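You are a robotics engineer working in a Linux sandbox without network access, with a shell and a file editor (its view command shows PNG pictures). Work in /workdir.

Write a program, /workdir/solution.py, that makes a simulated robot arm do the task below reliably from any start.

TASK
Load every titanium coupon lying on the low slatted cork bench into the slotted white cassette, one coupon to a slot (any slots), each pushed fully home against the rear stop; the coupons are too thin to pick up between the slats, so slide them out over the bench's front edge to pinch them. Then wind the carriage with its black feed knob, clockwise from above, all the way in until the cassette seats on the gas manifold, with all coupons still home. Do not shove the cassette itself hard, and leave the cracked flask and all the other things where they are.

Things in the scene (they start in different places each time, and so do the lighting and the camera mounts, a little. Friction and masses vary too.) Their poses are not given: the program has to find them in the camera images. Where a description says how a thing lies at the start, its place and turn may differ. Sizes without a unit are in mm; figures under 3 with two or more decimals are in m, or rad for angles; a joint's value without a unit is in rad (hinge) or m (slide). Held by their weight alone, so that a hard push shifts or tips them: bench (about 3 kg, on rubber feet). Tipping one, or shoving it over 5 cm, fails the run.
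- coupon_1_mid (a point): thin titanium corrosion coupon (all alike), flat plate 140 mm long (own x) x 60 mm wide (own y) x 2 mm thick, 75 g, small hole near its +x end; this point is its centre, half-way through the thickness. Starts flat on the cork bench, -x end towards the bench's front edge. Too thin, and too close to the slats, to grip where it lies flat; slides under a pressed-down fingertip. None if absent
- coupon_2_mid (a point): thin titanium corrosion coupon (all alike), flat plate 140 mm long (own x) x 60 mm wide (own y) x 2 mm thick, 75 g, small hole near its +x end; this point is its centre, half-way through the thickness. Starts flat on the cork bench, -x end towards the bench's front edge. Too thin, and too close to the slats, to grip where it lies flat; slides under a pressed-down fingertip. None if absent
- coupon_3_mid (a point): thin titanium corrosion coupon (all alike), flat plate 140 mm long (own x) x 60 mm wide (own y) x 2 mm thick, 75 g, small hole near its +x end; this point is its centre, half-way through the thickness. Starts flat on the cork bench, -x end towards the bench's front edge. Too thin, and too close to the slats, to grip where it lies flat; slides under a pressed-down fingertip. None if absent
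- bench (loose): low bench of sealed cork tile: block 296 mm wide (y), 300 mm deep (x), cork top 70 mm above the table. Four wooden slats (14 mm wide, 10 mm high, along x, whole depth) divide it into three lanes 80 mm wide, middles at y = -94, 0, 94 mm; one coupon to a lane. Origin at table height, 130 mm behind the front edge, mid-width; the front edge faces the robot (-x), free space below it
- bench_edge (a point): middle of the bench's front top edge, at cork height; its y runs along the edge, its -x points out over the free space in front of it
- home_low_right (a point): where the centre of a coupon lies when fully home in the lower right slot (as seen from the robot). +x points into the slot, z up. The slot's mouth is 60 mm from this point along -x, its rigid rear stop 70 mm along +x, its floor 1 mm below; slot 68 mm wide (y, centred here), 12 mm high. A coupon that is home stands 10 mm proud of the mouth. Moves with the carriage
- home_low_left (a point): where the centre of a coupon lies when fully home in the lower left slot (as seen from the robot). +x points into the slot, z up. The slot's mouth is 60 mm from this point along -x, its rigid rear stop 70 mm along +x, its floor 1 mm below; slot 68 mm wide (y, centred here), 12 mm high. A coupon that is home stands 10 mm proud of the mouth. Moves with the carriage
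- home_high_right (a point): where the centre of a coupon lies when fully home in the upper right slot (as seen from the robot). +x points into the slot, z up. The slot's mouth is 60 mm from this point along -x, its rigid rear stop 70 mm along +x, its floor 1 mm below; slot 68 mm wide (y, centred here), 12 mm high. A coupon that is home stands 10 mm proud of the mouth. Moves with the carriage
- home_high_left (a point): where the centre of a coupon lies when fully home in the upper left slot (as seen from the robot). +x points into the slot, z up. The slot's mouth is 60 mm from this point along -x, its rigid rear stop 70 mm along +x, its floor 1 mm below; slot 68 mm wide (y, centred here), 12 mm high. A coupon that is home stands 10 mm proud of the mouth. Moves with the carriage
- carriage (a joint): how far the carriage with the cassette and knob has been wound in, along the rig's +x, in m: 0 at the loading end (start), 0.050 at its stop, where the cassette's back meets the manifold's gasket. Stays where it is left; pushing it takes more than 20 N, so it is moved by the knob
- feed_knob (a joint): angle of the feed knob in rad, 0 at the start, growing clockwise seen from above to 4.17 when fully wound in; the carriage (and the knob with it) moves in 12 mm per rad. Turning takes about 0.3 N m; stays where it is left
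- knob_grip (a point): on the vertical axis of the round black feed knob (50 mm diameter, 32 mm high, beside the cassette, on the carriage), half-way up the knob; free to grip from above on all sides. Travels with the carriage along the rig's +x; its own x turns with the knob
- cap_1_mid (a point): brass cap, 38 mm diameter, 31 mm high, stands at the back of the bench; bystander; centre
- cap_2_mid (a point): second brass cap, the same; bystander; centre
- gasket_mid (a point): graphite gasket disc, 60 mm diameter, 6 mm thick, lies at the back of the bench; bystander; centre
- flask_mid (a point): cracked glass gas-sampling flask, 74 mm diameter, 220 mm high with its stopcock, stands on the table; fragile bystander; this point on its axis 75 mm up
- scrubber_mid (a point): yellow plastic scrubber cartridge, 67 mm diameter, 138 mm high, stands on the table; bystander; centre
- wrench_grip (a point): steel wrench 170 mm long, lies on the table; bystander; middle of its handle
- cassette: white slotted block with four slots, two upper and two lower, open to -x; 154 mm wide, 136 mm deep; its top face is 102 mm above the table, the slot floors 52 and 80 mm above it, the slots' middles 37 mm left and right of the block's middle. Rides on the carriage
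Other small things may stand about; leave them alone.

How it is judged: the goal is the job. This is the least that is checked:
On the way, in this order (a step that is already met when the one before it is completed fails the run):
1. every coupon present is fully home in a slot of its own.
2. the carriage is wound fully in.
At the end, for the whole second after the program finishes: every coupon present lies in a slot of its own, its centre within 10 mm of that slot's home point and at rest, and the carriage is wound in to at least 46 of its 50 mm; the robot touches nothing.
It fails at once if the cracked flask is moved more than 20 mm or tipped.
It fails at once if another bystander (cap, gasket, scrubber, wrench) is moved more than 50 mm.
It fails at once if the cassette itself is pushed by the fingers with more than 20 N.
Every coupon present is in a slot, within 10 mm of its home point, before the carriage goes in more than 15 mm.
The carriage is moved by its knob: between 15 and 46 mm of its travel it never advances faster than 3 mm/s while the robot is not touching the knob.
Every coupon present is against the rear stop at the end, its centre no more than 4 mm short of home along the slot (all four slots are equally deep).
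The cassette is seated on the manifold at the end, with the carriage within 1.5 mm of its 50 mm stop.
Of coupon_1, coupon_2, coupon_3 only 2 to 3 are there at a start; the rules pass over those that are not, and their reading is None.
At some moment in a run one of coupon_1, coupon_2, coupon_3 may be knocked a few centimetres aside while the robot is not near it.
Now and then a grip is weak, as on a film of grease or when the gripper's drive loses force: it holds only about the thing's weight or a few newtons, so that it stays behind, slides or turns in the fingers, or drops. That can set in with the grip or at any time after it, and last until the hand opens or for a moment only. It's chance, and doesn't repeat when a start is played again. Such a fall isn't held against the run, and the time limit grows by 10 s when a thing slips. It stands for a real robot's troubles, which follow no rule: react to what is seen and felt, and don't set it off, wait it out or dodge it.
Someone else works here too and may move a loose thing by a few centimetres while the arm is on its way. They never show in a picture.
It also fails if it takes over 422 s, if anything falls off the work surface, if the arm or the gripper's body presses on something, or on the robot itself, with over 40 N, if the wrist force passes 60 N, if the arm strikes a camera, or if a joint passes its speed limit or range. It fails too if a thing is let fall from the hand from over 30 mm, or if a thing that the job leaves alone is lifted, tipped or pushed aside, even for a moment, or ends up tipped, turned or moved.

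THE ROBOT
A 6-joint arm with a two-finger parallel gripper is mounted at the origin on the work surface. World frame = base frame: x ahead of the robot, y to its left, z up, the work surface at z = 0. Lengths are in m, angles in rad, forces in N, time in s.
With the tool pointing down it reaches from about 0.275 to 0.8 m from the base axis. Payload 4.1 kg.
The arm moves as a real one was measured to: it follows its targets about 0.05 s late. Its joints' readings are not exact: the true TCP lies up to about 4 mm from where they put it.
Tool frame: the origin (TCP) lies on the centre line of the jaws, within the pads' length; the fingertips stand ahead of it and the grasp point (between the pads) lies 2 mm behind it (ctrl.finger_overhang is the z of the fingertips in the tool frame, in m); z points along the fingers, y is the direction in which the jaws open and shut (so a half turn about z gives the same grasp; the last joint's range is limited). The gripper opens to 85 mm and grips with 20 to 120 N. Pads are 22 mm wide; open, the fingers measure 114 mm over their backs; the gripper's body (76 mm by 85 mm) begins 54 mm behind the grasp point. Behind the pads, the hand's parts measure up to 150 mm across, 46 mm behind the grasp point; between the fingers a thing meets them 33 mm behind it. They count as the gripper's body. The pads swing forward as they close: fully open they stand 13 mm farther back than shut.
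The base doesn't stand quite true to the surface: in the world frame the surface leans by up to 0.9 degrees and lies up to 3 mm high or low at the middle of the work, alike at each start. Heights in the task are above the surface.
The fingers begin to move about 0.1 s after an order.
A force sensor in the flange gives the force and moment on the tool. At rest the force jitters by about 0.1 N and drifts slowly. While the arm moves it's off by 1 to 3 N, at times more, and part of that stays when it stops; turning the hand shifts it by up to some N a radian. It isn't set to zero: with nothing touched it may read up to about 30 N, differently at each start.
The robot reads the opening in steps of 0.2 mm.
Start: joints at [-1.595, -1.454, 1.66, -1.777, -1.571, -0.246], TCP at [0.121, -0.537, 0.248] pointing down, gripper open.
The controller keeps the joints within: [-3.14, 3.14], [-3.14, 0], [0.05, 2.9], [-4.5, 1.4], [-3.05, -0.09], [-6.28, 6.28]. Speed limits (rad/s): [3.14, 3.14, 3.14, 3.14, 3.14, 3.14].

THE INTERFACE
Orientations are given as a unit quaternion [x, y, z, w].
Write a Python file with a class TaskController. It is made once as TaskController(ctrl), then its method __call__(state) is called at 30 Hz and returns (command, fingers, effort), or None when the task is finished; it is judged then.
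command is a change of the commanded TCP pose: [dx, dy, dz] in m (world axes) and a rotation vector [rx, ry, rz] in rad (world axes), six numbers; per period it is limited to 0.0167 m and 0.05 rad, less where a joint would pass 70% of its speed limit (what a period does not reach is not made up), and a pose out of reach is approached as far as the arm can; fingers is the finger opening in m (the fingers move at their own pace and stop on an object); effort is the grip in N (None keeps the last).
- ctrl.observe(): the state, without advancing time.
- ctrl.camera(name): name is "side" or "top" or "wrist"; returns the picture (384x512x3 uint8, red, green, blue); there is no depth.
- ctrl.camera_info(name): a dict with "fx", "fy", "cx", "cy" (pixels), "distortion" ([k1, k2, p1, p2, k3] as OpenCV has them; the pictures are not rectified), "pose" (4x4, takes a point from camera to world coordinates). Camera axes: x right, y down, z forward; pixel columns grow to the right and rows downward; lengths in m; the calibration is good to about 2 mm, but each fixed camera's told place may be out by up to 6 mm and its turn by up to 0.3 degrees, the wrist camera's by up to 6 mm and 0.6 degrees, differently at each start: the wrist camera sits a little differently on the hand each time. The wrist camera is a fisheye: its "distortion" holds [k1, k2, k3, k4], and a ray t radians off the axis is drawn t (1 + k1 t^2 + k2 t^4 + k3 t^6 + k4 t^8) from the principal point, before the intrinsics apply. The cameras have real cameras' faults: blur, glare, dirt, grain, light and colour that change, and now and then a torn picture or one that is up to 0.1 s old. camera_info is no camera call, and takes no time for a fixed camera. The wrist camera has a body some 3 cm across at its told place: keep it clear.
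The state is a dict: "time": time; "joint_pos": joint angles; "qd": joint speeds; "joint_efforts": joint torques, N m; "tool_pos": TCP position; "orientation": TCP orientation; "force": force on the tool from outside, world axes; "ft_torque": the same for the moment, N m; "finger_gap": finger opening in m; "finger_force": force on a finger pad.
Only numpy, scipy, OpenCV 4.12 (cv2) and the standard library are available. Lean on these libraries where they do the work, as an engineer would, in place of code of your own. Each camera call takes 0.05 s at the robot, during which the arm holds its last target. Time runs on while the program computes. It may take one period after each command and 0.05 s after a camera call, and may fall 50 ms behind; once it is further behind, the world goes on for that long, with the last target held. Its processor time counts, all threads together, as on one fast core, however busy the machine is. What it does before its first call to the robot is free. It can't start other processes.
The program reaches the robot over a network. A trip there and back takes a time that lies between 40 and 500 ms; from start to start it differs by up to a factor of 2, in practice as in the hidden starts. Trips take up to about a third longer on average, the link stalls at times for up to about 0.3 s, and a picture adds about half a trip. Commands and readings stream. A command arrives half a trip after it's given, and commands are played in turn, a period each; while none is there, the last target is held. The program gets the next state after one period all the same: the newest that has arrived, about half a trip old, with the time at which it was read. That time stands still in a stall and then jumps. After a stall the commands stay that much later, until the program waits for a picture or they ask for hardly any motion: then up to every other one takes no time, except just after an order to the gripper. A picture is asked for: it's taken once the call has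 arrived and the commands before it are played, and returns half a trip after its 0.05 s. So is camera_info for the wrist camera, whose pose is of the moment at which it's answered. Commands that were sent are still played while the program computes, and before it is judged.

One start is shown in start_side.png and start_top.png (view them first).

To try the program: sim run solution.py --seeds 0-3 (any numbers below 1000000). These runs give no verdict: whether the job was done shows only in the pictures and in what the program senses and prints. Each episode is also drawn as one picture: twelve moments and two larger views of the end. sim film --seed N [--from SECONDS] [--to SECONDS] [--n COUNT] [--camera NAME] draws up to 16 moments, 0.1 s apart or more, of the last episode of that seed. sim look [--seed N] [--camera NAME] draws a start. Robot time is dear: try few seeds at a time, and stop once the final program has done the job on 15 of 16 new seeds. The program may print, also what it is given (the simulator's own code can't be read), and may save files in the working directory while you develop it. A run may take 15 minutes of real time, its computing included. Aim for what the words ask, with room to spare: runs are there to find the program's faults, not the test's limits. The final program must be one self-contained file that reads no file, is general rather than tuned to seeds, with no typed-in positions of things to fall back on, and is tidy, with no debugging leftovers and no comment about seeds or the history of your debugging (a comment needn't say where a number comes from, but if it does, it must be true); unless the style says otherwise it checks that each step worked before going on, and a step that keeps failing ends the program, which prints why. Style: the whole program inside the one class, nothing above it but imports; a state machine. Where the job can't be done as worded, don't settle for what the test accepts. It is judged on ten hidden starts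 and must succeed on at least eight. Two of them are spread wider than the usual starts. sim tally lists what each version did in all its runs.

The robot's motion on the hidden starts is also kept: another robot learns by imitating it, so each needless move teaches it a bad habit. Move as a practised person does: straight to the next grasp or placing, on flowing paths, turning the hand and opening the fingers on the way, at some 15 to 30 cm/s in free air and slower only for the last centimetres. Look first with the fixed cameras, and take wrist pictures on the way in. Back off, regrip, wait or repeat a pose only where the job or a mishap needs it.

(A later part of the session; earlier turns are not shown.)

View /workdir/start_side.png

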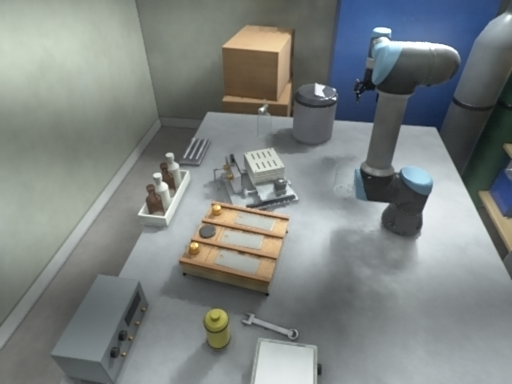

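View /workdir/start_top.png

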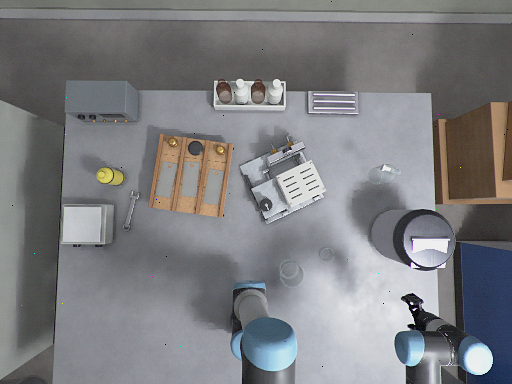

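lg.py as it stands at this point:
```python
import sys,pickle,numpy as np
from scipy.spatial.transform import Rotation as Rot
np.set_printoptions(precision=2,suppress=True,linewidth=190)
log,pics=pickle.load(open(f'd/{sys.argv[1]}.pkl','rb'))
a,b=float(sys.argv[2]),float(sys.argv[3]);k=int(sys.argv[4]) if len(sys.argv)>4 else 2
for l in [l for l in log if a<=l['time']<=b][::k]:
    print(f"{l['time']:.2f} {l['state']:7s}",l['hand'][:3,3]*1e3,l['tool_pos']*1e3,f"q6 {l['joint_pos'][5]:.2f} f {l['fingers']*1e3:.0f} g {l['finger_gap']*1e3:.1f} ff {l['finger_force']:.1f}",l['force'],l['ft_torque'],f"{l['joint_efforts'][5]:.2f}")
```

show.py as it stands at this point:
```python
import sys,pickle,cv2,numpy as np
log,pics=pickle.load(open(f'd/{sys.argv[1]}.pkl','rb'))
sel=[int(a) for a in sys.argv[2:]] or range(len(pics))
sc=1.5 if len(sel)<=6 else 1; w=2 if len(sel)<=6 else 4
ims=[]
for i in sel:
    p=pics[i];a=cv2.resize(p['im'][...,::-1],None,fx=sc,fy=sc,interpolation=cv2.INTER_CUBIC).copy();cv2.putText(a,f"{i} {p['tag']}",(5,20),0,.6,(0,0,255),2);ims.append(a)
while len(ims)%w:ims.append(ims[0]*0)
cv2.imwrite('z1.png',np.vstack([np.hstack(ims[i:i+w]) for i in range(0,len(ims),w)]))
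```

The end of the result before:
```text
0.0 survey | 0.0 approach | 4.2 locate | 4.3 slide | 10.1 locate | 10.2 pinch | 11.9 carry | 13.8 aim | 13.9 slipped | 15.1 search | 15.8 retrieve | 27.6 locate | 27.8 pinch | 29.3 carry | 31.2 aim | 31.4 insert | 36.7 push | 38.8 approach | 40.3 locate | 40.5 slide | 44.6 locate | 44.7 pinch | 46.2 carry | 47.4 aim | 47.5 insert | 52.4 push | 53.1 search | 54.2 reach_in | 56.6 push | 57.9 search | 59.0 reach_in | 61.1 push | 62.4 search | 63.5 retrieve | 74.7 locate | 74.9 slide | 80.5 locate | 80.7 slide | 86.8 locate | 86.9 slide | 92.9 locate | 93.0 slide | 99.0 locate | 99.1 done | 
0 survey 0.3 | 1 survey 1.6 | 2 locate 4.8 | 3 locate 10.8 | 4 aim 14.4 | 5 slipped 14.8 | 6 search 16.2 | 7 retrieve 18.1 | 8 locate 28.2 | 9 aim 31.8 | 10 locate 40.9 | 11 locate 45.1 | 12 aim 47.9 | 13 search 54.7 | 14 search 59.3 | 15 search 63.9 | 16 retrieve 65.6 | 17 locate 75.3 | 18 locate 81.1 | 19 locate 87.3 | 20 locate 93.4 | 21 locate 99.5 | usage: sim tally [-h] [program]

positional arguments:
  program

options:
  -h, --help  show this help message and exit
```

```bash
cd /workdir && grep -v '^ ' out.txt | tail -30; ls; python3 lg.py 085316_15450 74 82 5
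```

```bash
cd /workdir && python3 show.py 085316_15450 13 14 15 16 17 18
```

View /workdir/z1.png

```text
seed 27: ran (144.43 s, 5.3 s of it while the program computed)
seed 27 drawn, picture: /workdir/pics/film_24_27.png
1 run
ba.py
ba2.py
clr.py
d
dev.py
devtail.py
e1.py
e1b.py
geo.py
go.sh
hb.py
lg.py
looks
m0.png
m1.png
m2.png
m3.png
meas.py
off.py
out.txt
p0.py
pics
show.py
solution.py
start_side.png
start_top.png
t1.py
t2.py
t3.py
t4.py
t5.py
v1.py
x1.py
x2.py
x_drop.py
x_move.py
x_pick.py
x_short.py
x_weak.py
z1.png
z2.png
74.05 retrieve [520.74  -2.95 102.45] [526.26  -4.46  95.58] q6 -0.08 f 78 g 63.6 ff 0.0 [  1.78 -13.1    1.85] [0.32 0.04 0.06] -0.02
74.21 retrieve [503.34   0.46 104.79] [526.18  -4.45  95.69] q6 -0.08 f 78 g 78.0 ff 0.0 [  2.06 -13.42   1.59] [0.29 0.05 0.06] -0.02
74.36 retrieve [484.07   4.23 105.18] [524.91  -4.26  99.6 ] q6 -0.08 f 78 g 78.0 ff 0.0 [  3.93 -13.37   1.23] [ 0.31 -0.05  0.07] 0.01
74.56 retrieve [472.21   6.56 105.42] [509.91  -1.32 105.83] q6 -0.08 f 78 g 78.0 ff 0.0 [  2.43 -13.56   1.3 ] [0.36 0.11 0.08] -0.02
74.67 locate  [470.92   6.81 105.44] [496.11   1.43 106.16] q6 -0.09 f 78 g 78.0 ff 0.0 [  1.41 -12.42   1.91] [0.37 0.26 0.1 ] 0.05
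75.42 slide   [471.37   6.72 105.45] [470.36   6.49 106.65] q6 -0.10 f 0 g 78.0 ff 0.0 [  3.01 -13.14   0.39] [0.42 0.46 0.16] -0.03
75.60 slide   [487.48   3.64 105.77] [470.36   6.49 106.65] q6 -0.10 f 0 g 78.0 ff 0.0 [  3.11 -13.17   0.44] [0.39 0.47 0.17] 0.02
75.78 slide   [528.32  -4.19 106.56] [473.21   5.99 106.67] q6 -0.10 f 0 g 70.1 ff 0.0 [  0.75 -12.79   0.9 ] [0.44 0.6  0.15] 0.08
75.90 slide   [563.78 -10.98 103.46] [490.13   2.77 107.16] q6 -0.09 f 0 g 51.7 ff 0.0 [ -0.63 -13.01   0.13] [0.45 0.6  0.14] 0.06
76.11 slide   [572.17 -12.58  93.9 ] [538.08  -6.49 107.92] q6 -0.08 f 0 g 19.7 ff 0.0 [  0.96 -11.93   0.49] [0.37 0.33 0.14] -0.07
76.28 slide   [572.2  -12.59  91.95] [567.55 -12.21 102.39] q6 -0.08 f 0 g 0.0 ff 0.0 [  2.23 -13.54   1.41] [0.37 0.24 0.14] -0.07
76.43 slide   [572.2  -12.59  91.95] [571.59 -12.94  94.46] q6 -0.08 f 0 g 0.0 ff 0.0 [  1.52 -13.01   0.87] [0.38 0.41 0.14] -0.05
76.61 slide   [572.2  -12.59  91.42] [571.61 -12.91  93.07] q6 -0.08 f 0 g 0.0 ff 0.0 [  1.11 -13.3    0.79] [0.39 0.44 0.14] -0.07
76.78 slide   [572.2  -12.59  91.36] [571.65 -12.91  93.15] q6 -0.08 f 0 g 0.0 ff 0.0 [  1.27 -13.23   1.62] [0.39 0.44 0.15] -0.01
76.94 slide   [572.2  -12.59  90.99] [571.63 -12.92  92.6 ] q6 -0.08 f 0 g 0.0 ff 0.0 [  1.33 -13.61   1.63] [0.39 0.44 0.14] -0.03
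77.12 slide   [572.2  -12.59  90.78] [571.65 -12.92  92.52] q6 -0.08 f 0 g 0.0 ff 0.0 [  1.53 -13.32   1.83] [0.38 0.45 0.13] 0.02
77.28 slide   [572.2  -12.59  90.51] [571.64 -12.92  92.18] q6 -0.08 f 0 g 0.0 ff 0.0 [  1.79 -12.94   1.34] [0.4  0.45 0.15] 0.04
77.43 slide   [572.2  -12.59  90.24] [571.64 -12.92  91.94] q6 -0.08 f 0 g 0.0 ff 0.0 [  2.1  -13.08   1.63] [0.39 0.46 0.18] -0.00
77.58 slide   [572.2  -12.59  90.  ] [571.64 -12.91  91.69] q6 -0.08 f 0 g 0.0 ff 0.0 [  2.05 -13.55   1.33] [0.41 0.45 0.16] -0.09
77.78 slide   [572.2  -12.59  89.69] [571.64 -12.91  91.38] q6 -0.08 f 0 g 0.0 ff 0.0 [  2.28 -13.78   1.2 ] [0.41 0.45 0.16] -0.02
77.92 slide   [572.2  -12.59  89.45] [571.64 -12.91  91.16] q6 -0.08 f 0 g 0.0 ff 0.0 [  2.11 -14.02   0.87] [0.41 0.46 0.16] -0.01
78.08 slide   [572.2  -12.59  89.24] [571.64 -12.91  90.88] q6 -0.08 f 0 g 0.0 ff 0.0 [  2.03 -13.55   0.98] [0.41 0.45 0.16] -0.01
78.27 slide   [572.2  -12.59  89.  ] [571.65 -12.92  90.7 ] q6 -0.08 f 0 g 0.0 ff 0.0 [  2.26 -13.41   1.09] [0.41 0.45 0.15] -0.03
78.43 slide   [572.2  -12.59  88.71] [571.64 -12.92  90.4 ] q6 -0.08 f 0 g 0.0 ff 0.0 [  1.64 -13.18   0.89] [0.4  0.44 0.15] -0.00
78.58 slide   [572.2  -12.59  88.49] [571.64 -12.91  90.21] q6 -0.08 f 0 g 0.0 ff 0.0 [  1.3  -13.25   1.28] [0.4  0.43 0.14] -0.02
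78.78 slide   [572.2  -12.59  88.21] [571.66 -12.91  89.91] q6 -0.08 f 0 g 0.0 ff 0.4 [  1.26 -13.14   2.44] [0.39 0.47 0.15] -0.01
78.93 slide   [572.2  -12.59  88.05] [571.71 -12.93  89.81] q6 -0.08 f 0 g 0.0 ff 1.3 [  0.25 -12.87   4.15] [0.42 0.59 0.14] 0.03
79.11 slide   [571.1  -12.38  88.73] [571.79 -12.94  89.69] q6 -0.08 f 0 g -0.0 ff 2.4 [ -0.51 -12.83   6.34] [0.44 0.65 0.14] 0.01
79.25 slide   [561.74 -10.58  88.73] [571.77 -12.93  89.75] q6 -0.08 f 0 g -0.0 ff 1.6 [  0.46 -12.92   4.16] [0.42 0.51 0.14] 0.02
79.43 slide   [547.78  -7.9   88.68] [569.15 -12.48  89.94] q6 -0.08 f 0 g 0.0 ff 0.0 [  2.   -13.16   1.17] [0.41 0.35 0.15] -0.00
79.60 slide   [540.89  -6.57  88.45] [557.77 -10.27  89.93] q6 -0.08 f 0 g 0.0 ff 0.1 [  2.07 -12.98   0.96] [0.4  0.37 0.15] -0.04
79.78 slide   [540.5   -6.5   88.51] [543.77  -7.54  89.89] q6 -0.08 f 0 g 0.0 ff 0.4 [  1.62 -13.62   2.46] [0.39 0.36 0.15] 0.05
79.95 slide   [540.49  -6.49  95.62] [540.15  -6.86  89.86] q6 -0.08 f 78 g 0.0 ff 1.1 [  2.05 -14.08   3.09] [0.35 0.06 0.13] -0.01
80.11 slide   [526.53  -3.8  106.69] [539.94  -6.82  90.59] q6 -0.08 f 78 g 0.0 ff 0.0 [  1.78 -13.48  -0.12] [0.4  0.46 0.14] 0.00
80.22 slide   [489.6    3.34 106.44] [539.7   -6.8   96.58] q6 -0.08 f 78 g 0.4 ff 0.0 [  1.78 -13.73   0.15] [0.39 0.39 0.14] 0.03
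80.41 slide   [472.2    6.7  105.43] [523.39  -3.7  108.24] q6 -0.08 f 78 g 27.1 ff 0.0 [ -2.09 -13.69   1.97] [0.45 0.94 0.13] 0.10
80.56 locate  [471.54   6.83 105.4 ] [494.85   1.86 107.99] q6 -0.09 f 78 g 49.5 ff 0.0 [  0.68 -13.5    1.76] [0.4  0.55 0.14] 0.05
81.32 slide   [472.96   6.55 105.43] [470.98   6.5  106.61] q6 -0.10 f 0 g 78.0 ff 0.0 [  2.5  -13.79   1.42] [0.41 0.46 0.16] 0.01
81.52 slide   [495.04   2.28 106.02] [470.98   6.5  106.61] q6 -0.10 f 0 g 78.0 ff 0.0 [  2.25 -13.71   1.22] [0.4  0.46 0.17] -0.05
81.67 slide   [537.48  -5.93 107.  ] [473.33   6.09 106.62] q6 -0.09 f 0 g 71.2 ff 0.0 [  0.62 -13.49   1.02] [0.44 0.63 0.16] 0.06
81.84 slide   [567.53 -11.74 101.94] [498.09   1.32 107.47] q6 -0.09 f 0 g 46.8 ff 0.0 [  0.74 -13.66   1.18] [0.41 0.57 0.15] 0.02
82.00 slide   [571.98 -12.6   93.41] [538.65  -6.6  108.28] q6 -0.08 f 0 g 22.2 ff 0.0 [  1.82 -12.38   2.18] [0.36 0.35 0.13] -0.02
```

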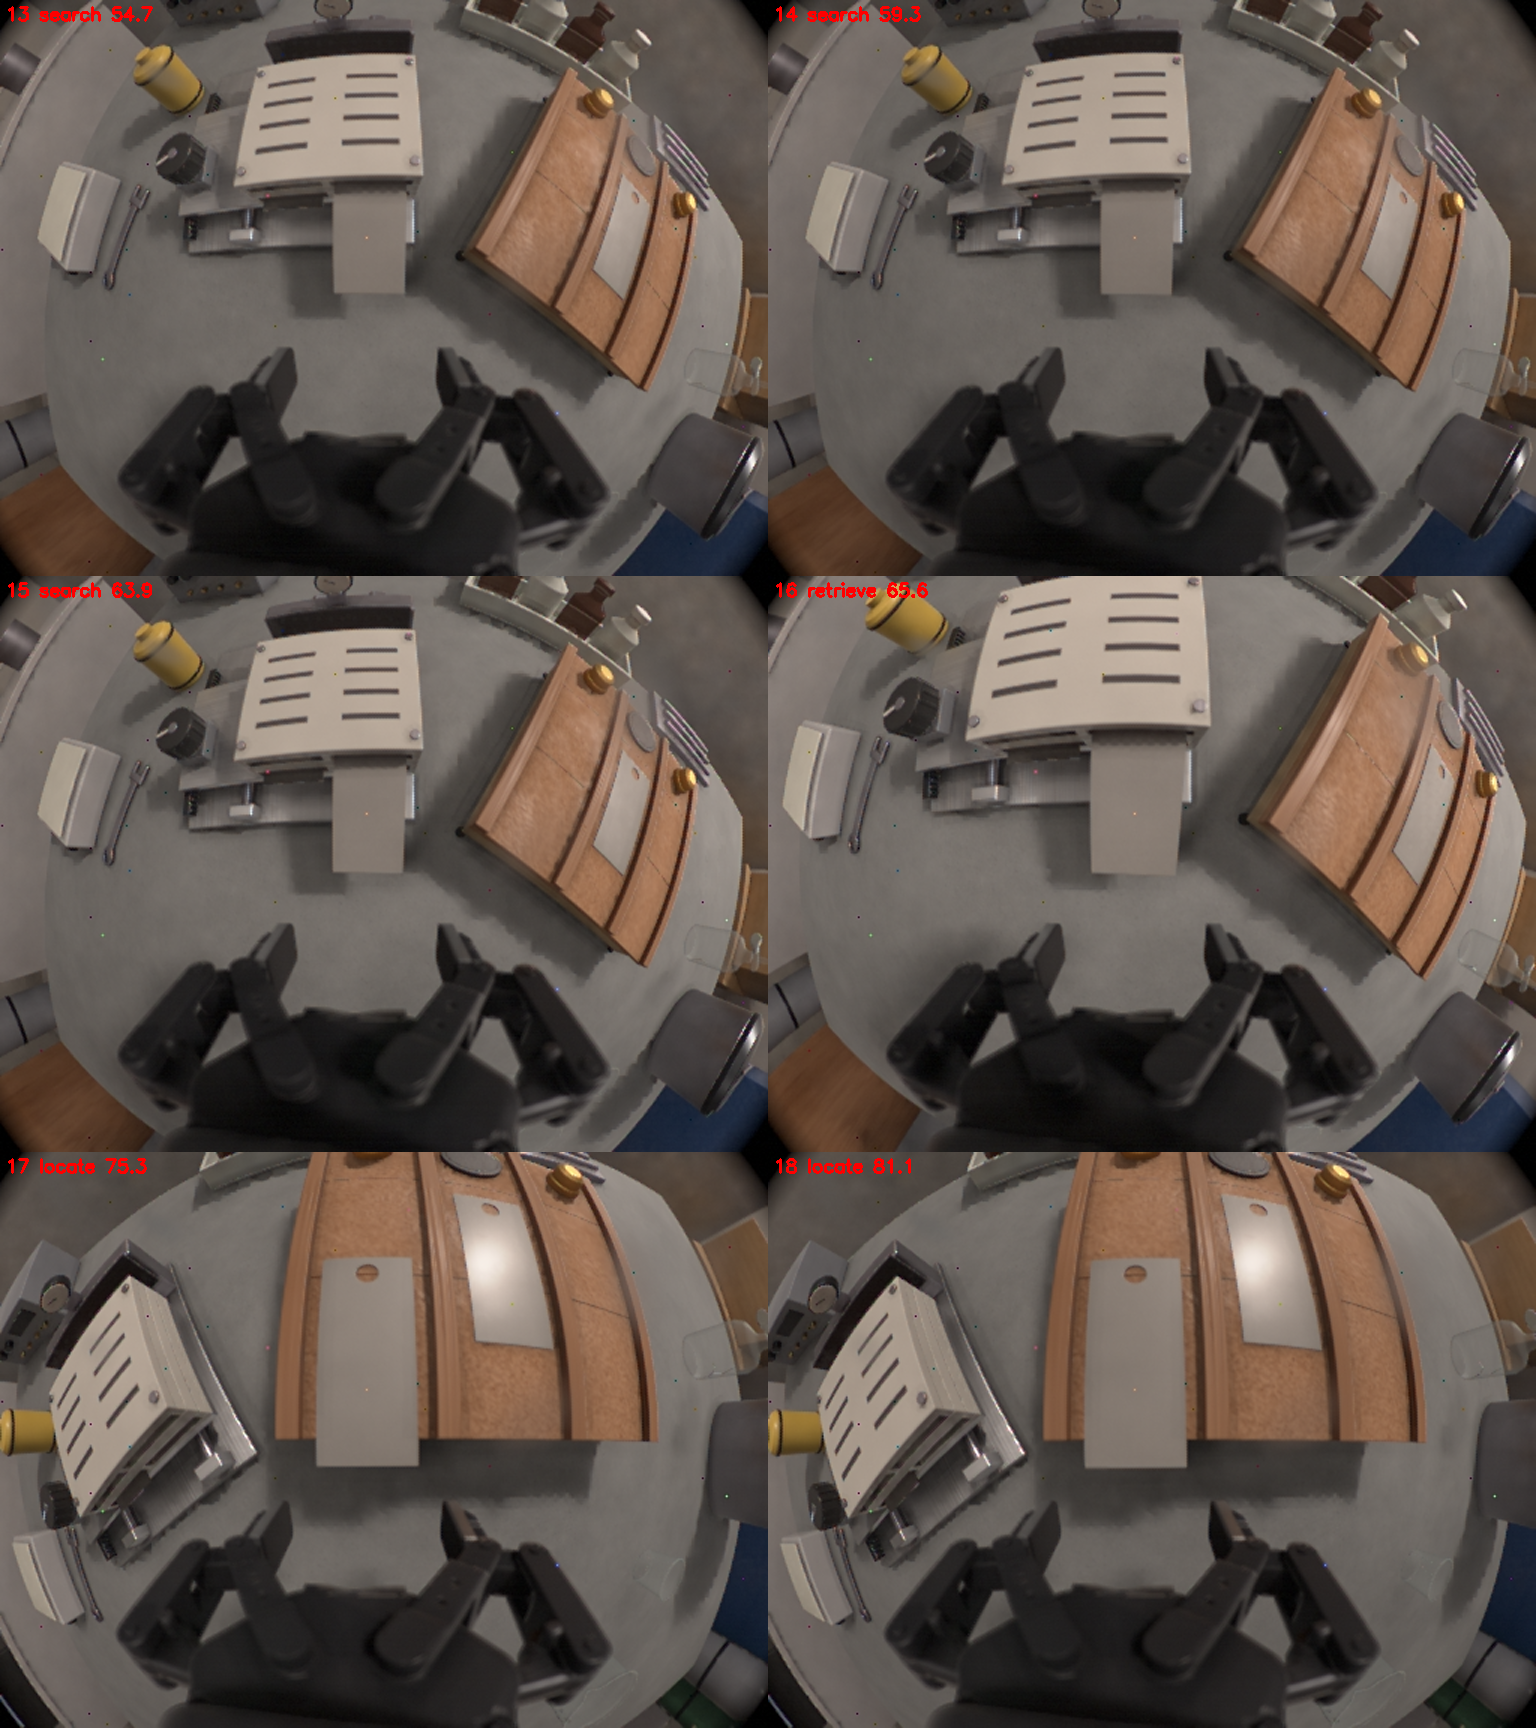

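```bash
cd /workdir && python3 - <<'E'
import pickle,numpy as np,glob,os
from scipy.spatial.transform import Rotation as R
np.set_printoptions(precision=2,suppress=True,linewidth=190)
fs=sorted(glob.glob('d/*.pkl'),key=os.path.getmtime)[-12:]
for f in fs:
    log,pics=pickle.load(open(f,'rb'))
    if 'hand' not in log[0]: continue
    qd=np.array([np.abs(l['qd']) for l in log]); i=qd.max(1).argmax()
    per={}
    for l,q in zip(log,qd): per[l['state']]=max(per.get(l['state'],0),q.max())
    print(f,{k:round(float(v),1) for k,v in per.items() if v>1.2})
    o=[]
    for p in pics[2:]:
        h=p['mem']['hand'];s=p['st']
        o.append(f"{np.linalg.norm(s['tool_pos']-h[:3,3])*1e3:.1f}/{np.degrees((R.from_quat(s['orientation'])*R.from_matrix(h[:3,:3]).inv()).magnitude()):.2f}/{np.abs(s['qd']).max():.3f}")
    print('   ',' '.join(o))
E
python3 lg.py 085316_15450 48 54 3;  python3 lg.py 085316_15450 55.5 58.5 3
```

```text
d/083658_8235.pkl {'wind': 1.3}
    0.0/0.00/0.001 0.0/0.00/0.001 0.1/0.02/0.001 0.0/0.00/0.001 0.0/0.00/0.001 0.1/0.02/0.001 0.0/0.00/0.001 0.0/0.00/0.002 0.1/0.02/0.002 0.0/0.00/0.002 0.0/0.00/0.001
d/083658_8984.pkl {'wind': 1.3}
    0.0/0.00/0.001 0.0/0.00/0.001 0.1/0.02/0.001 0.0/0.00/0.001 0.0/0.00/0.002 0.1/0.01/0.002 0.0/0.00/0.001 0.0/0.00/0.002 0.1/0.02/0.001 0.0/0.00/0.003 0.0/0.00/0.001
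d/083947_14803.pkl {'wind': 1.3}
    0.0/0.00/0.001 0.0/0.00/0.001 0.1/0.01/0.001 0.0/0.00/0.001 0.0/0.00/0.002 0.1/0.01/0.001 0.0/0.00/0.002 0.0/0.00/0.002 0.1/0.02/0.002 0.0/0.00/0.001 0.0/0.00/0.001
d/084113_50312.pkl {'wind': 1.3}
    0.0/0.00/0.001 0.0/0.00/0.001 0.1/0.01/0.002 0.0/0.00/0.001 0.0/0.00/0.001 0.1/0.01/0.001 0.0/0.00/0.001 0.0/0.00/0.002 0.1/0.01/0.001 0.0/0.00/0.001 0.0/0.00/0.002
d/084614_32368.pkl {'wind': 1.3}
    0.0/0.00/0.002 0.0/0.00/0.001 0.1/0.01/0.001 0.0/0.00/0.002 0.0/0.00/0.001 0.1/0.01/0.001 0.0/0.00/0.001 0.0/0.00/0.001
d/084614_21424.pkl {'wind': 1.3}
    0.0/0.00/0.002 0.0/0.00/0.001 0.0/0.00/0.001 0.1/0.02/0.001 0.0/0.00/0.003 0.0/0.00/0.001 0.1/0.01/0.002 0.0/0.00/0.001 0.0/0.00/0.002
d/084614_26326.pkl {'wind': 1.3}
    0.0/0.00/0.001 0.0/0.00/0.001 0.1/0.01/0.002 0.0/0.00/0.002 0.1/0.01/0.001 0.0/0.00/0.002 0.0/0.00/0.001 0.1/0.02/0.001 0.0/0.00/0.002 0.1/0.01/0.001 0.0/0.00/0.001 0.0/0.00/0.001
d/084614_8235.pkl {'wind': 1.3}
    0.0/0.00/0.002 0.0/0.00/0.002 0.1/0.02/0.001 0.0/0.00/0.001 0.1/0.02/0.001 0.0/0.00/0.001 0.0/0.00/0.001 0.1/0.02/0.001 0.0/0.00/0.002 0.0/0.00/0.001 0.1/0.02/0.001 0.0/0.00/0.001 0.0/0.00/0.001 0.0/0.00/0.002
d/084928_25262.pkl {'wind': 1.3}
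    0.0/0.00/0.002 0.0/0.00/0.001 0.0/0.00/0.002 0.0/0.00/0.002 0.0/0.00/0.002 0.0/0.00/0.002 0.0/0.00/0.001 0.1/0.01/0.001 0.0/0.00/0.002 0.0/0.00/0.001 0.1/0.01/0.001 0.0/0.00/0.001 0.0/0.00/0.001 0.0/0.00/0.002 0.0/0.00/0.002 0.1/0.01/0.002 0.0/0.00/0.001 0.0/0.00/0.000 0.0/0.00/0.001 0.0/0.00/0.001 0.0/0.00/0.001 0.1/0.01/0.001 0.0/0.00/0.001 0.0/0.00/0.001
d/084928_22798.pkl {'wind': 1.3}
    0.0/0.00/0.001 0.0/0.00/0.002 0.0/0.00/0.003 0.0/0.00/0.002 0.0/0.00/0.001 0.0/0.00/0.001 0.0/0.00/0.001 0.1/0.02/0.001 0.0/0.00/0.001 0.0/0.00/0.001 0.1/0.01/0.001 0.0/0.00/0.002 0.0/0.00/0.002 0.0/0.00/0.001 0.0/0.00/0.002 0.1/0.02/0.001 0.1/0.00/0.003 0.0/0.00/0.001 0.0/0.00/0.002 0.0/0.00/0.001 0.0/0.01/0.001 0.0/0.00/0.001 0.0/0.00/0.002 0.0/0.00/0.001 0.1/0.01/0.001 0.0/0.00/0.002 0.0/0.00/0.002 0.0/0.00/0.003
d/085316_15450.pkl {'retrieve': 2.2}
    0.0/0.00/0.002 0.0/0.00/0.002 0.0/0.00/0.001 0.0/0.00/0.001 0.0/0.00/0.001 0.0/0.00/0.002 0.0/0.00/0.002 0.1/0.01/0.001 0.0/0.00/0.001 0.0/0.00/0.001 0.1/0.01/0.002 0.0/0.00/0.001 0.0/0.00/0.001 0.0/0.00/0.002 0.0/0.00/0.003 1.4/1.12/0.003 1.4/1.12/0.002 1.4/1.12/0.002 1.4/1.12/0.001 1.4/1.12/0.001
d/085542_12914.pkl {'retrieve': 1.5, 'inspect': 1.5, 'wind': 1.3, 'verify': 1.2}
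    0.0/0.00/0.002 0.0/0.00/0.001 0.0/0.00/0.001 0.0/0.00/0.001 0.0/0.00/0.002 0.0/0.00/0.003 0.0/0.00/0.001 0.0/0.00/0.002 0.0/0.00/0.002 0.0/0.00/0.003 0.1/0.01/0.002 0.0/0.00/0.001 0.0/0.00/0.001 0.0/0.00/0.001 0.0/0.01/0.002 0.0/0.00/0.003 0.1/0.01/0.002 0.0/0.00/0.002 0.0/0.00/0.003 0.1/0.01/0.001 0.0/0.00/0.002 0.0/0.00/0.002 0.0/0.00/0.002 0.1/0.01/0.001 0.0/0.00/0.001 0.0/0.00/0.001 0.1/0.01/0.002 0.0/0.00/0.002 0.0/0.00/0.003 0.0/0.00/0.002 0.0/0.00/0.001
48.03 insert  [398.52  95.35 132.46] [398.47  95.34 135.76] q6 -0.56 f 48 g 57.1 ff 63.8 [  2.11 -13.57  -0.05] [0.13 0.51 0.06] 0.05
48.13 insert  [398.7   95.47 119.56] [398.47  95.34 135.75] q6 -0.56 f 48 g 57.1 ff 63.8 [  1.77 -13.86   0.3 ] [0.15 0.52 0.05] 0.02
48.23 insert  [399.95  96.04 101.15] [398.51  95.33 135.49] q6 -0.56 f 48 g 57.1 ff 63.8 [  1.48 -13.66   0.38] [0.15 0.49 0.04] -0.01
48.32 insert  [401.92  96.89  89.32] [398.48  95.33 132.6 ] q6 -0.56 f 48 g 57.1 ff 63.8 [  1.37 -12.33   1.51] [0.1  0.56 0.07] 0.06
48.43 insert  [403.04  97.36  85.99] [399.08  95.45 120.01] q6 -0.56 f 48 g 57.1 ff 63.8 [  1.62 -13.06   1.46] [0.11 0.48 0.03] 0.08
48.49 insert  [403.18  97.41  85.7 ] [399.45  95.76 109.19] q6 -0.56 f 48 g 57.1 ff 63.8 [  1.37 -14.4    0.25] [0.1  0.54 0.05] 0.00
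48.63 insert  [405.24  98.23  85.66] [401.49  96.88  89.21] q6 -0.55 f 48 g 57.1 ff 63.9 [  1.95 -12.49  -0.59] [0.07 0.58 0.05] -0.10
48.73 insert  [406.41  98.69  85.65] [402.68  97.34  85.75] q6 -0.55 f 48 g 57.1 ff 63.8 [  1.49 -12.58   0.77] [0.08 0.52 0.04] -0.13
48.80 insert  [406.75  98.83  85.64] [403.03  97.43  85.48] q6 -0.55 f 48 g 57.1 ff 63.8 [  1.75 -12.65   0.91] [0.09 0.52 0.04] 0.03
48.92 insert  [407.05  98.95  85.64] [404.89  98.12  85.58] q6 -0.55 f 48 g 57.1 ff 63.8 [  1.57 -12.81   1.15] [0.11 0.5  0.05] -0.11
49.04 insert  [408.25  99.42  85.62] [406.4   98.71  85.62] q6 -0.54 f 48 g 57.1 ff 63.8 [  1.19 -13.04   1.21] [0.12 0.5  0.04] -0.03
49.12 insert  [408.94  99.69  85.61] [406.66  98.82  85.58] q6 -0.54 f 48 g 57.1 ff 63.8 [  0.94 -13.67   1.09] [0.1  0.49 0.04] 0.03
49.23 insert  [409.35  99.86  85.6 ] [407.02  98.98  85.56] q6 -0.54 f 48 g 57.1 ff 63.8 [  0.68 -13.3    1.11] [0.1  0.53 0.05] -0.01
49.32 insert  [410.09 100.15  85.59] [407.98  99.34  85.57] q6 -0.54 f 48 g 57.1 ff 63.8 [  1.14 -13.35   0.59] [0.1  0.5  0.05] -0.09
49.44 insert  [410.98 100.5   85.58] [408.91  99.71  85.55] q6 -0.54 f 48 g 57.1 ff 63.8 [  1.4  -13.36   0.79] [0.09 0.51 0.04] 0.01
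49.52 insert  [411.53 100.72  85.57] [409.26  99.85  85.53] q6 -0.54 f 48 g 57.1 ff 63.8 [  1.22 -13.08   1.1 ] [0.1  0.53 0.05] 0.04
49.63 insert  [412.18 100.97  85.56] [410.03 100.15  85.53] q6 -0.54 f 48 g 57.1 ff 63.8 [  1.81 -13.46   0.5 ] [0.1  0.51 0.04] -0.05
49.73 insert  [414.17 101.76  85.53] [410.89 100.49  85.51] q6 -0.54 f 48 g 57.1 ff 63.8 [  1.17 -12.97   0.5 ] [0.11 0.51 0.04] -0.04
49.84 insert  [419.88 104.02  85.45] [411.52 100.75  85.5 ] q6 -0.53 f 48 g 57.1 ff 63.8 [  1.75 -12.74   0.17] [0.12 0.54 0.06] 0.02
49.93 insert  [428.8  107.55  85.31] [412.12 100.98  85.5 ] q6 -0.53 f 48 g 57.1 ff 63.8 [  1.61 -13.39   0.06] [0.12 0.52 0.05] 0.04
50.01 insert  [436.91 110.75  85.19] [413.31 101.47  85.44] q6 -0.53 f 48 g 57.1 ff 63.8 [  1.26 -13.69  -0.1 ] [0.07 0.58 0.04] 0.11
50.13 insert  [443.2  113.24  85.1 ] [419.8  104.01  85.42] q6 -0.52 f 48 g 57.1 ff 63.8 [  1.65 -14.28   0.8 ] [0.1  0.58 0.05] 0.02
50.23 insert  [450.98 116.32  84.98] [428.63 107.48  85.3 ] q6 -0.51 f 48 g 57.1 ff 63.8 [  1.67 -12.37   0.86] [0.1  0.53 0.06] -0.05
50.33 insert  [459.1  119.53  84.86] [436.8  110.71  85.14] q6 -0.50 f 48 g 57.1 ff 63.8 [  1.33 -13.08   0.82] [0.11 0.47 0.04] -0.07
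50.44 insert  [466.68 122.52  84.74] [443.67 113.46  85.  ] q6 -0.49 f 48 g 57.1 ff 63.8 [  1.08 -12.13   0.33] [0.19 0.42 0.04] -0.24
50.52 insert  [472.59 124.86  84.66] [448.78 115.51  84.9 ] q6 -0.48 f 48 g 57.1 ff 63.8 [  0.55 -13.16   1.21] [0.11 0.57 0.05] -0.02
50.63 insert  [480.23 127.88  84.54] [457.59 118.94  84.86] q6 -0.47 f 48 g 61.2 ff 0.0 [  2.04 -13.06   1.34] [0.15 0.43 0.04] -0.07
50.73 insert  [487.75 130.85  84.43] [464.75 121.76  84.77] q6 -0.46 f 48 g 61.2 ff 0.0 [  1.5  -14.13   0.59] [0.17 0.42 0.05] -0.12
50.79 insert  [493.32 133.06  84.35] [469.08 123.46  84.7 ] q6 -0.45 f 48 g 61.2 ff 0.0 [  1.75 -13.82   0.56] [0.15 0.46 0.07] -0.08
50.92 insert  [495.72 134.    84.31] [478.17 127.08  84.56] q6 -0.44 f 48 g 61.2 ff 0.0 [  2.32 -13.04   1.08] [0.11 0.48 0.06] -0.00
51.02 insert  [495.79 134.03  84.31] [485.84 130.1   84.46] q6 -0.43 f 48 g 61.2 ff 0.0 [  2.01 -12.64   1.19] [0.15 0.44 0.06] -0.07
51.12 insert  [495.79 134.03  84.31] [492.04 132.54  84.35] q6 -0.43 f 48 g 61.2 ff 0.0 [  1.49 -12.78   1.36] [0.15 0.43 0.04] -0.12
51.23 insert  [495.79 134.03  84.31] [495.35 133.85  84.34] q6 -0.42 f 72 g 61.2 ff 0.0 [  1.79 -13.31   1.28] [0.15 0.41 0.07] -0.05
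51.30 insert  [495.79 134.03  84.31] [495.83 134.06  84.28] q6 -0.42 f 72 g 61.2 ff 0.0 [  1.9  -13.14   1.55] [0.12 0.46 0.06] -0.00
51.38 insert  [495.72 134.    84.32] [495.8  134.05  84.27] q6 -0.42 f 72 g 60.7 ff 0.2 [  2.2  -14.27   1.61] [-0.13  0.44 -0.02] 0.03
51.54 insert  [493.13 132.94  84.65] [495.82 133.97  84.65] q6 -0.42 f 72 g 56.7 ff 60.6 [ -8.58 -15.64  13.2 ] [-0.19  2.16  0.22] -0.01
51.63 insert  [484.7  129.47  85.71] [495.8  134.04  84.4 ] q6 -0.42 f 72 g 67.2 ff 0.0 [  1.68 -13.05   1.27] [0.12 0.45 0.06] 0.06
51.72 insert  [473.79 124.99  87.09] [495.8  134.04  84.33] q6 -0.42 f 72 g 71.9 ff 0.0 [  1.36 -12.96   1.24] [0.13 0.46 0.06] 0.02
51.84 insert  [464.89 121.32  88.22] [495.72 133.96  84.32] q6 -0.42 f 24 g 71.9 ff 0.0 [  1.73 -12.95   1.02] [0.13 0.43 0.06] 0.05
51.94 insert  [461.64 119.99  88.63] [493.42 133.05  84.54] q6 -0.43 f 24 g 71.9 ff 0.0 [  2.97 -13.16   0.98] [0.17 0.38 0.06] -0.10
52.04 insert  [461.45 119.91  88.65] [485.64 129.86  85.51] q6 -0.43 f 24 g 71.9 ff 0.0 [  2.57 -13.15  -0.13] [0.15 0.42 0.08] -0.01
52.14 insert  [461.45 119.91  88.65] [474.83 125.44  86.89] q6 -0.45 f 24 g 71.9 ff 0.0 [  2.09 -13.2    1.66] [0.12 0.47 0.05] 0.08
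52.23 insert  [461.45 119.91  88.65] [466.85 122.16  87.95] q6 -0.46 f 24 g 71.9 ff 0.0 [  1.38 -14.1    1.24] [0.11 0.53 0.05] 0.19
52.33 insert  [461.45 119.91  88.65] [461.93 120.1   88.69] q6 -0.46 f 24 g 60.3 ff 0.0 [  1.85 -14.17   1.51] [0.12 0.53 0.06] 0.16
52.43 push    [462.69 120.4   88.66] [461.45 119.88  88.74] q6 -0.46 f 24 g 45.2 ff 0.0 [  2.28 -13.22   0.77] [0.14 0.46 0.06] -0.04
52.52 push    [467.65 122.36  88.68] [461.45 119.9   88.68] q6 -0.46 f 24 g 32.5 ff 0.0 [  2.34 -13.45   0.83] [0.14 0.46 0.06] -0.07
52.63 push    [475.71 125.55  88.73] [461.45 119.92  88.65] q6 -0.46 f 24 g 24.0 ff 0.0 [  2.27 -13.52   0.85] [0.15 0.46 0.05] 0.00
52.72 push    [483.98 128.81  88.77] [461.45 119.92  88.65] q6 -0.46 f 24 g 24.0 ff 0.0 [  2.46 -13.2    0.66] [0.14 0.45 0.06] 0.02
52.83 push    [488.08 130.44  88.79] [462.25 120.28  88.62] q6 -0.46 f 24 g 24.0 ff 0.0 [  1.7  -13.46   0.29] [0.12 0.53 0.05] 0.12
52.94 push    [491.84 131.92  88.81] [467.07 122.15  88.68] q6 -0.46 f 24 g 24.0 ff 0.0 [  1.38 -13.55   1.05] [0.11 0.48 0.05] 0.04
53.03 push    [497.73 134.25  88.84] [474.19 124.94  88.76] q6 -0.45 f 24 g 24.0 ff 0.0 [  2.48 -12.65   1.2 ] [0.12 0.45 0.05] -0.02
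53.12 search  [500.23 135.23  88.85] [481.84 127.79  88.89] q6 -0.44 f 24 g 24.0 ff 10.6 [-13.03 -19.3   18.82] [-0.89  3.23  0.02] -0.15
53.23 search  [498.87 134.7   88.93] [487.57 129.75  89.43] q6 -0.43 f 24 g 24.0 ff 17.5 [-23.59 -21.83  31.58] [-1.55  5.14  0.07] -0.07
53.33 search  [493.57 132.63  92.01] [490.95 131.08  89.47] q6 -0.43 f 24 g 24.0 ff 17.9 [-24.97 -23.2   31.11] [-1.88  5.75  0.06] -0.04
53.42 search  [484.87 129.21 104.58] [495.82 132.98  89.46] q6 -0.42 f 24 g 24.0 ff 17.8 [-26.71 -23.72  31.54] [-1.99  5.97  0.04] -0.13
53.43 search  [473.99 124.93 125.25] [496.32 133.18  89.47] q6 -0.42 f 74 g 24.0 ff 17.5 [-25.28 -23.    30.32] [-1.92  5.8   0.05] -0.18
53.43 search  [458.67 118.89 144.94] [496.32 133.18  89.47] q6 -0.42 f 74 g 24.0 ff 17.5 [-25.28 -23.    30.32] [-1.92  5.8   0.05] -0.18
53.72 search  [439.99 111.52 160.42] [494.18 132.87  91.52] q6 -0.43 f 74 g 24.0 ff 0.0 [  1.73 -13.87   1.49] [0.1  0.62 0.08] 0.35
53.84 search  [425.87 105.94 170.71] [489.95 131.27  95.69] q6 -0.43 f 74 g 24.0 ff 0.0 [  2.37 -12.67  -1.25] [0.17 0.39 0.05] -0.05
53.92 search  [420.5  103.82 174.6 ] [482.22 128.26 108.68] q6 -0.44 f 74 g 24.0 ff 0.0 [  1.72 -13.16  -0.64] [0.15 0.45 0.06] 0.04
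55.78 reach_in [420.05 103.64 174.56] [419.94 103.6  174.99] q6 -0.52 f 24 g 73.9 ff 0.0 [  2.68 -13.31   1.06] [0.16 0.46 0.06] 0.04
55.88 reach_in [421.43 104.14 168.69] [419.94 103.6  174.99] q6 -0.52 f 24 g 73.9 ff 0.0 [  2.37 -13.     0.57] [0.16 0.47 0.07] 0.01
55.99 reach_in [425.36 105.58 151.92] [419.95 103.61 174.99] q6 -0.52 f 24 g 73.9 ff 0.0 [  2.47 -13.15   1.24] [0.16 0.46 0.06] 0.01
56.08 reach_in [430.13 107.34 129.63] [420.26 103.73 174.08] q6 -0.52 f 24 g 71.7 ff 0.0 [  2.49 -13.06   2.07] [0.16 0.48 0.06] 0.05
56.12 reach_in [432.75 108.37 111.63] [420.62 103.84 172.73] q6 -0.52 f 24 g 67.0 ff 0.0 [  2.21 -13.59   2.81] [0.17 0.46 0.06] 0.01
56.27 reach_in [433.29 108.68  98.52] [425.31 105.42 154.3 ] q6 -0.51 f 24 g 43.7 ff 0.0 [  1.07 -13.41   3.42] [0.14 0.42 0.05] 0.08
56.38 reach_in [433.31 108.79  88.48] [427.4  106.38 142.34] q6 -0.51 f 24 g 27.1 ff 0.0 [  1.31 -13.54   5.88] [0.2  0.37 0.05] 0.14
56.49 reach_in [433.31 108.85  83.21] [431.54 107.84 122.01] q6 -0.51 f 24 g 24.0 ff 0.0 [  0.8  -13.09  -0.37] [0.15 0.43 0.05] -0.13
56.57 reach_in [433.31 108.86  82.1 ] [432.76 108.44 109.29] q6 -0.50 f 24 g 24.0 ff 0.0 [  2.21 -12.72  -0.16] [0.15 0.43 0.04] -0.07
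56.68 push    [434.55 109.35  82.19] [433.2  108.73  94.77] q6 -0.50 f 24 g 24.0 ff 0.0 [  0.36 -13.29   1.47] [0.13 0.44 0.03] 0.02
56.78 push    [439.49 111.29  82.63] [433.14 108.83  86.09] q6 -0.50 f 24 g 24.0 ff 0.0 [  1.84 -12.83   0.21] [0.12 0.46 0.06] 0.05
56.87 push    [447.53 114.46  83.36] [433.18 108.85  82.71] q6 -0.50 f 24 g 24.0 ff 0.0 [  1.27 -12.42   1.22] [0.12 0.44 0.05] -0.01
56.98 push    [455.87 117.75  84.11] [433.71 109.05  81.97] q6 -0.50 f 24 g 24.0 ff 0.0 [  0.77 -13.57   0.85] [0.11 0.48 0.05] 0.07
57.08 push    [461.66 120.03  84.64] [437.4 110.5  82.4] q6 -0.50 f 24 g 24.0 ff 0.0 [  1.28 -14.37   0.62] [0.13 0.49 0.05] 0.06
57.17 push    [467.1  122.18  85.13] [443.92 113.04  83.05] q6 -0.49 f 24 g 24.0 ff 0.0 [  0.9  -15.09   1.16] [0.13 0.45 0.04] -0.07
57.29 push    [475.13 125.35  85.86] [453.68 116.88  83.92] q6 -0.47 f 24 g 24.0 ff 0.0 [  1.93 -13.66   1.2 ] [0.18 0.4  0.03] -0.07
57.39 push    [483.16 128.51  86.58] [460.3  119.49  84.51] q6 -0.47 f 24 g 24.0 ff 0.0 [  1.44 -12.61   0.41] [0.15 0.4  0.03] -0.13
57.48 push    [488.85 130.76  87.1 ] [464.5  121.18  84.86] q6 -0.46 f 24 g 24.0 ff 0.0 [  0.8  -13.07   1.09] [0.12 0.48 0.05] 0.03
57.55 push    [493.83 132.72  87.55] [469.51 123.16  85.32] q6 -0.45 f 24 g 24.0 ff 0.0 [  1.08 -13.51   0.1 ] [0.11 0.49 0.05] 0.03
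57.67 push    [499.33 134.89  88.04] [479.88 127.21  86.3 ] q6 -0.44 f 24 g 24.0 ff 0.0 [  1.14 -13.56   0.64] [0.16 0.4  0.03] -0.08
57.78 push    [501.25 135.65  88.22] [487.11 130.02  86.96] q6 -0.43 f 24 g 24.0 ff 2.1 [ -1.69 -15.39   3.74] [-0.09  0.94 -0.02] -0.06
57.89 search  [501.67 135.81  88.26] [492.52 132.    87.6 ] q6 -0.43 f 24 g 24.0 ff 8.2 [-10.11 -17.82  14.29] [-0.8   2.68 -0.03] 0.01
57.98 search  [500.32 135.28  88.33] [497.69 133.84  88.38] q6 -0.42 f 24 g 24.0 ff 15.6 [-20.47 -21.9   27.56] [-1.42  4.65  0.02] -0.18
58.06 search  [495.03 133.21  91.42] [500.37 134.8   88.91] q6 -0.42 f 24 g 24.0 ff 16.7 [-21.6  -22.18  28.85] [-1.58  4.97  0.03] -0.17
58.13 search  [486.38 129.81 104.02] [501.4  135.2   88.98] q6 -0.42 f 24 g 24.0 ff 16.1 [-21.45 -21.92  28.38] [-1.63  4.86  0.01] -0.07
58.27 search  [475.62 125.58 124.73] [501.13 135.09  89.26] q6 -0.42 f 74 g 24.0 ff 6.0 [  1.85 -15.41  13.16] [-0.06 -0.13 -0.08] -0.15
58.35 search  [460.36 119.57 144.39] [497.32 134.03  89.96] q6 -0.42 f 74 g 24.0 ff 0.0 [  3.2  -13.49  -0.21] [0.16 0.46 0.05] -0.08
58.41 search  [441.44 112.09 159.78] [492.9  132.44  93.4 ] q6 -0.43 f 74 g 24.0 ff 0.0 [  2.58 -13.14  -1.73] [0.14 0.47 0.06] 0.05
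```

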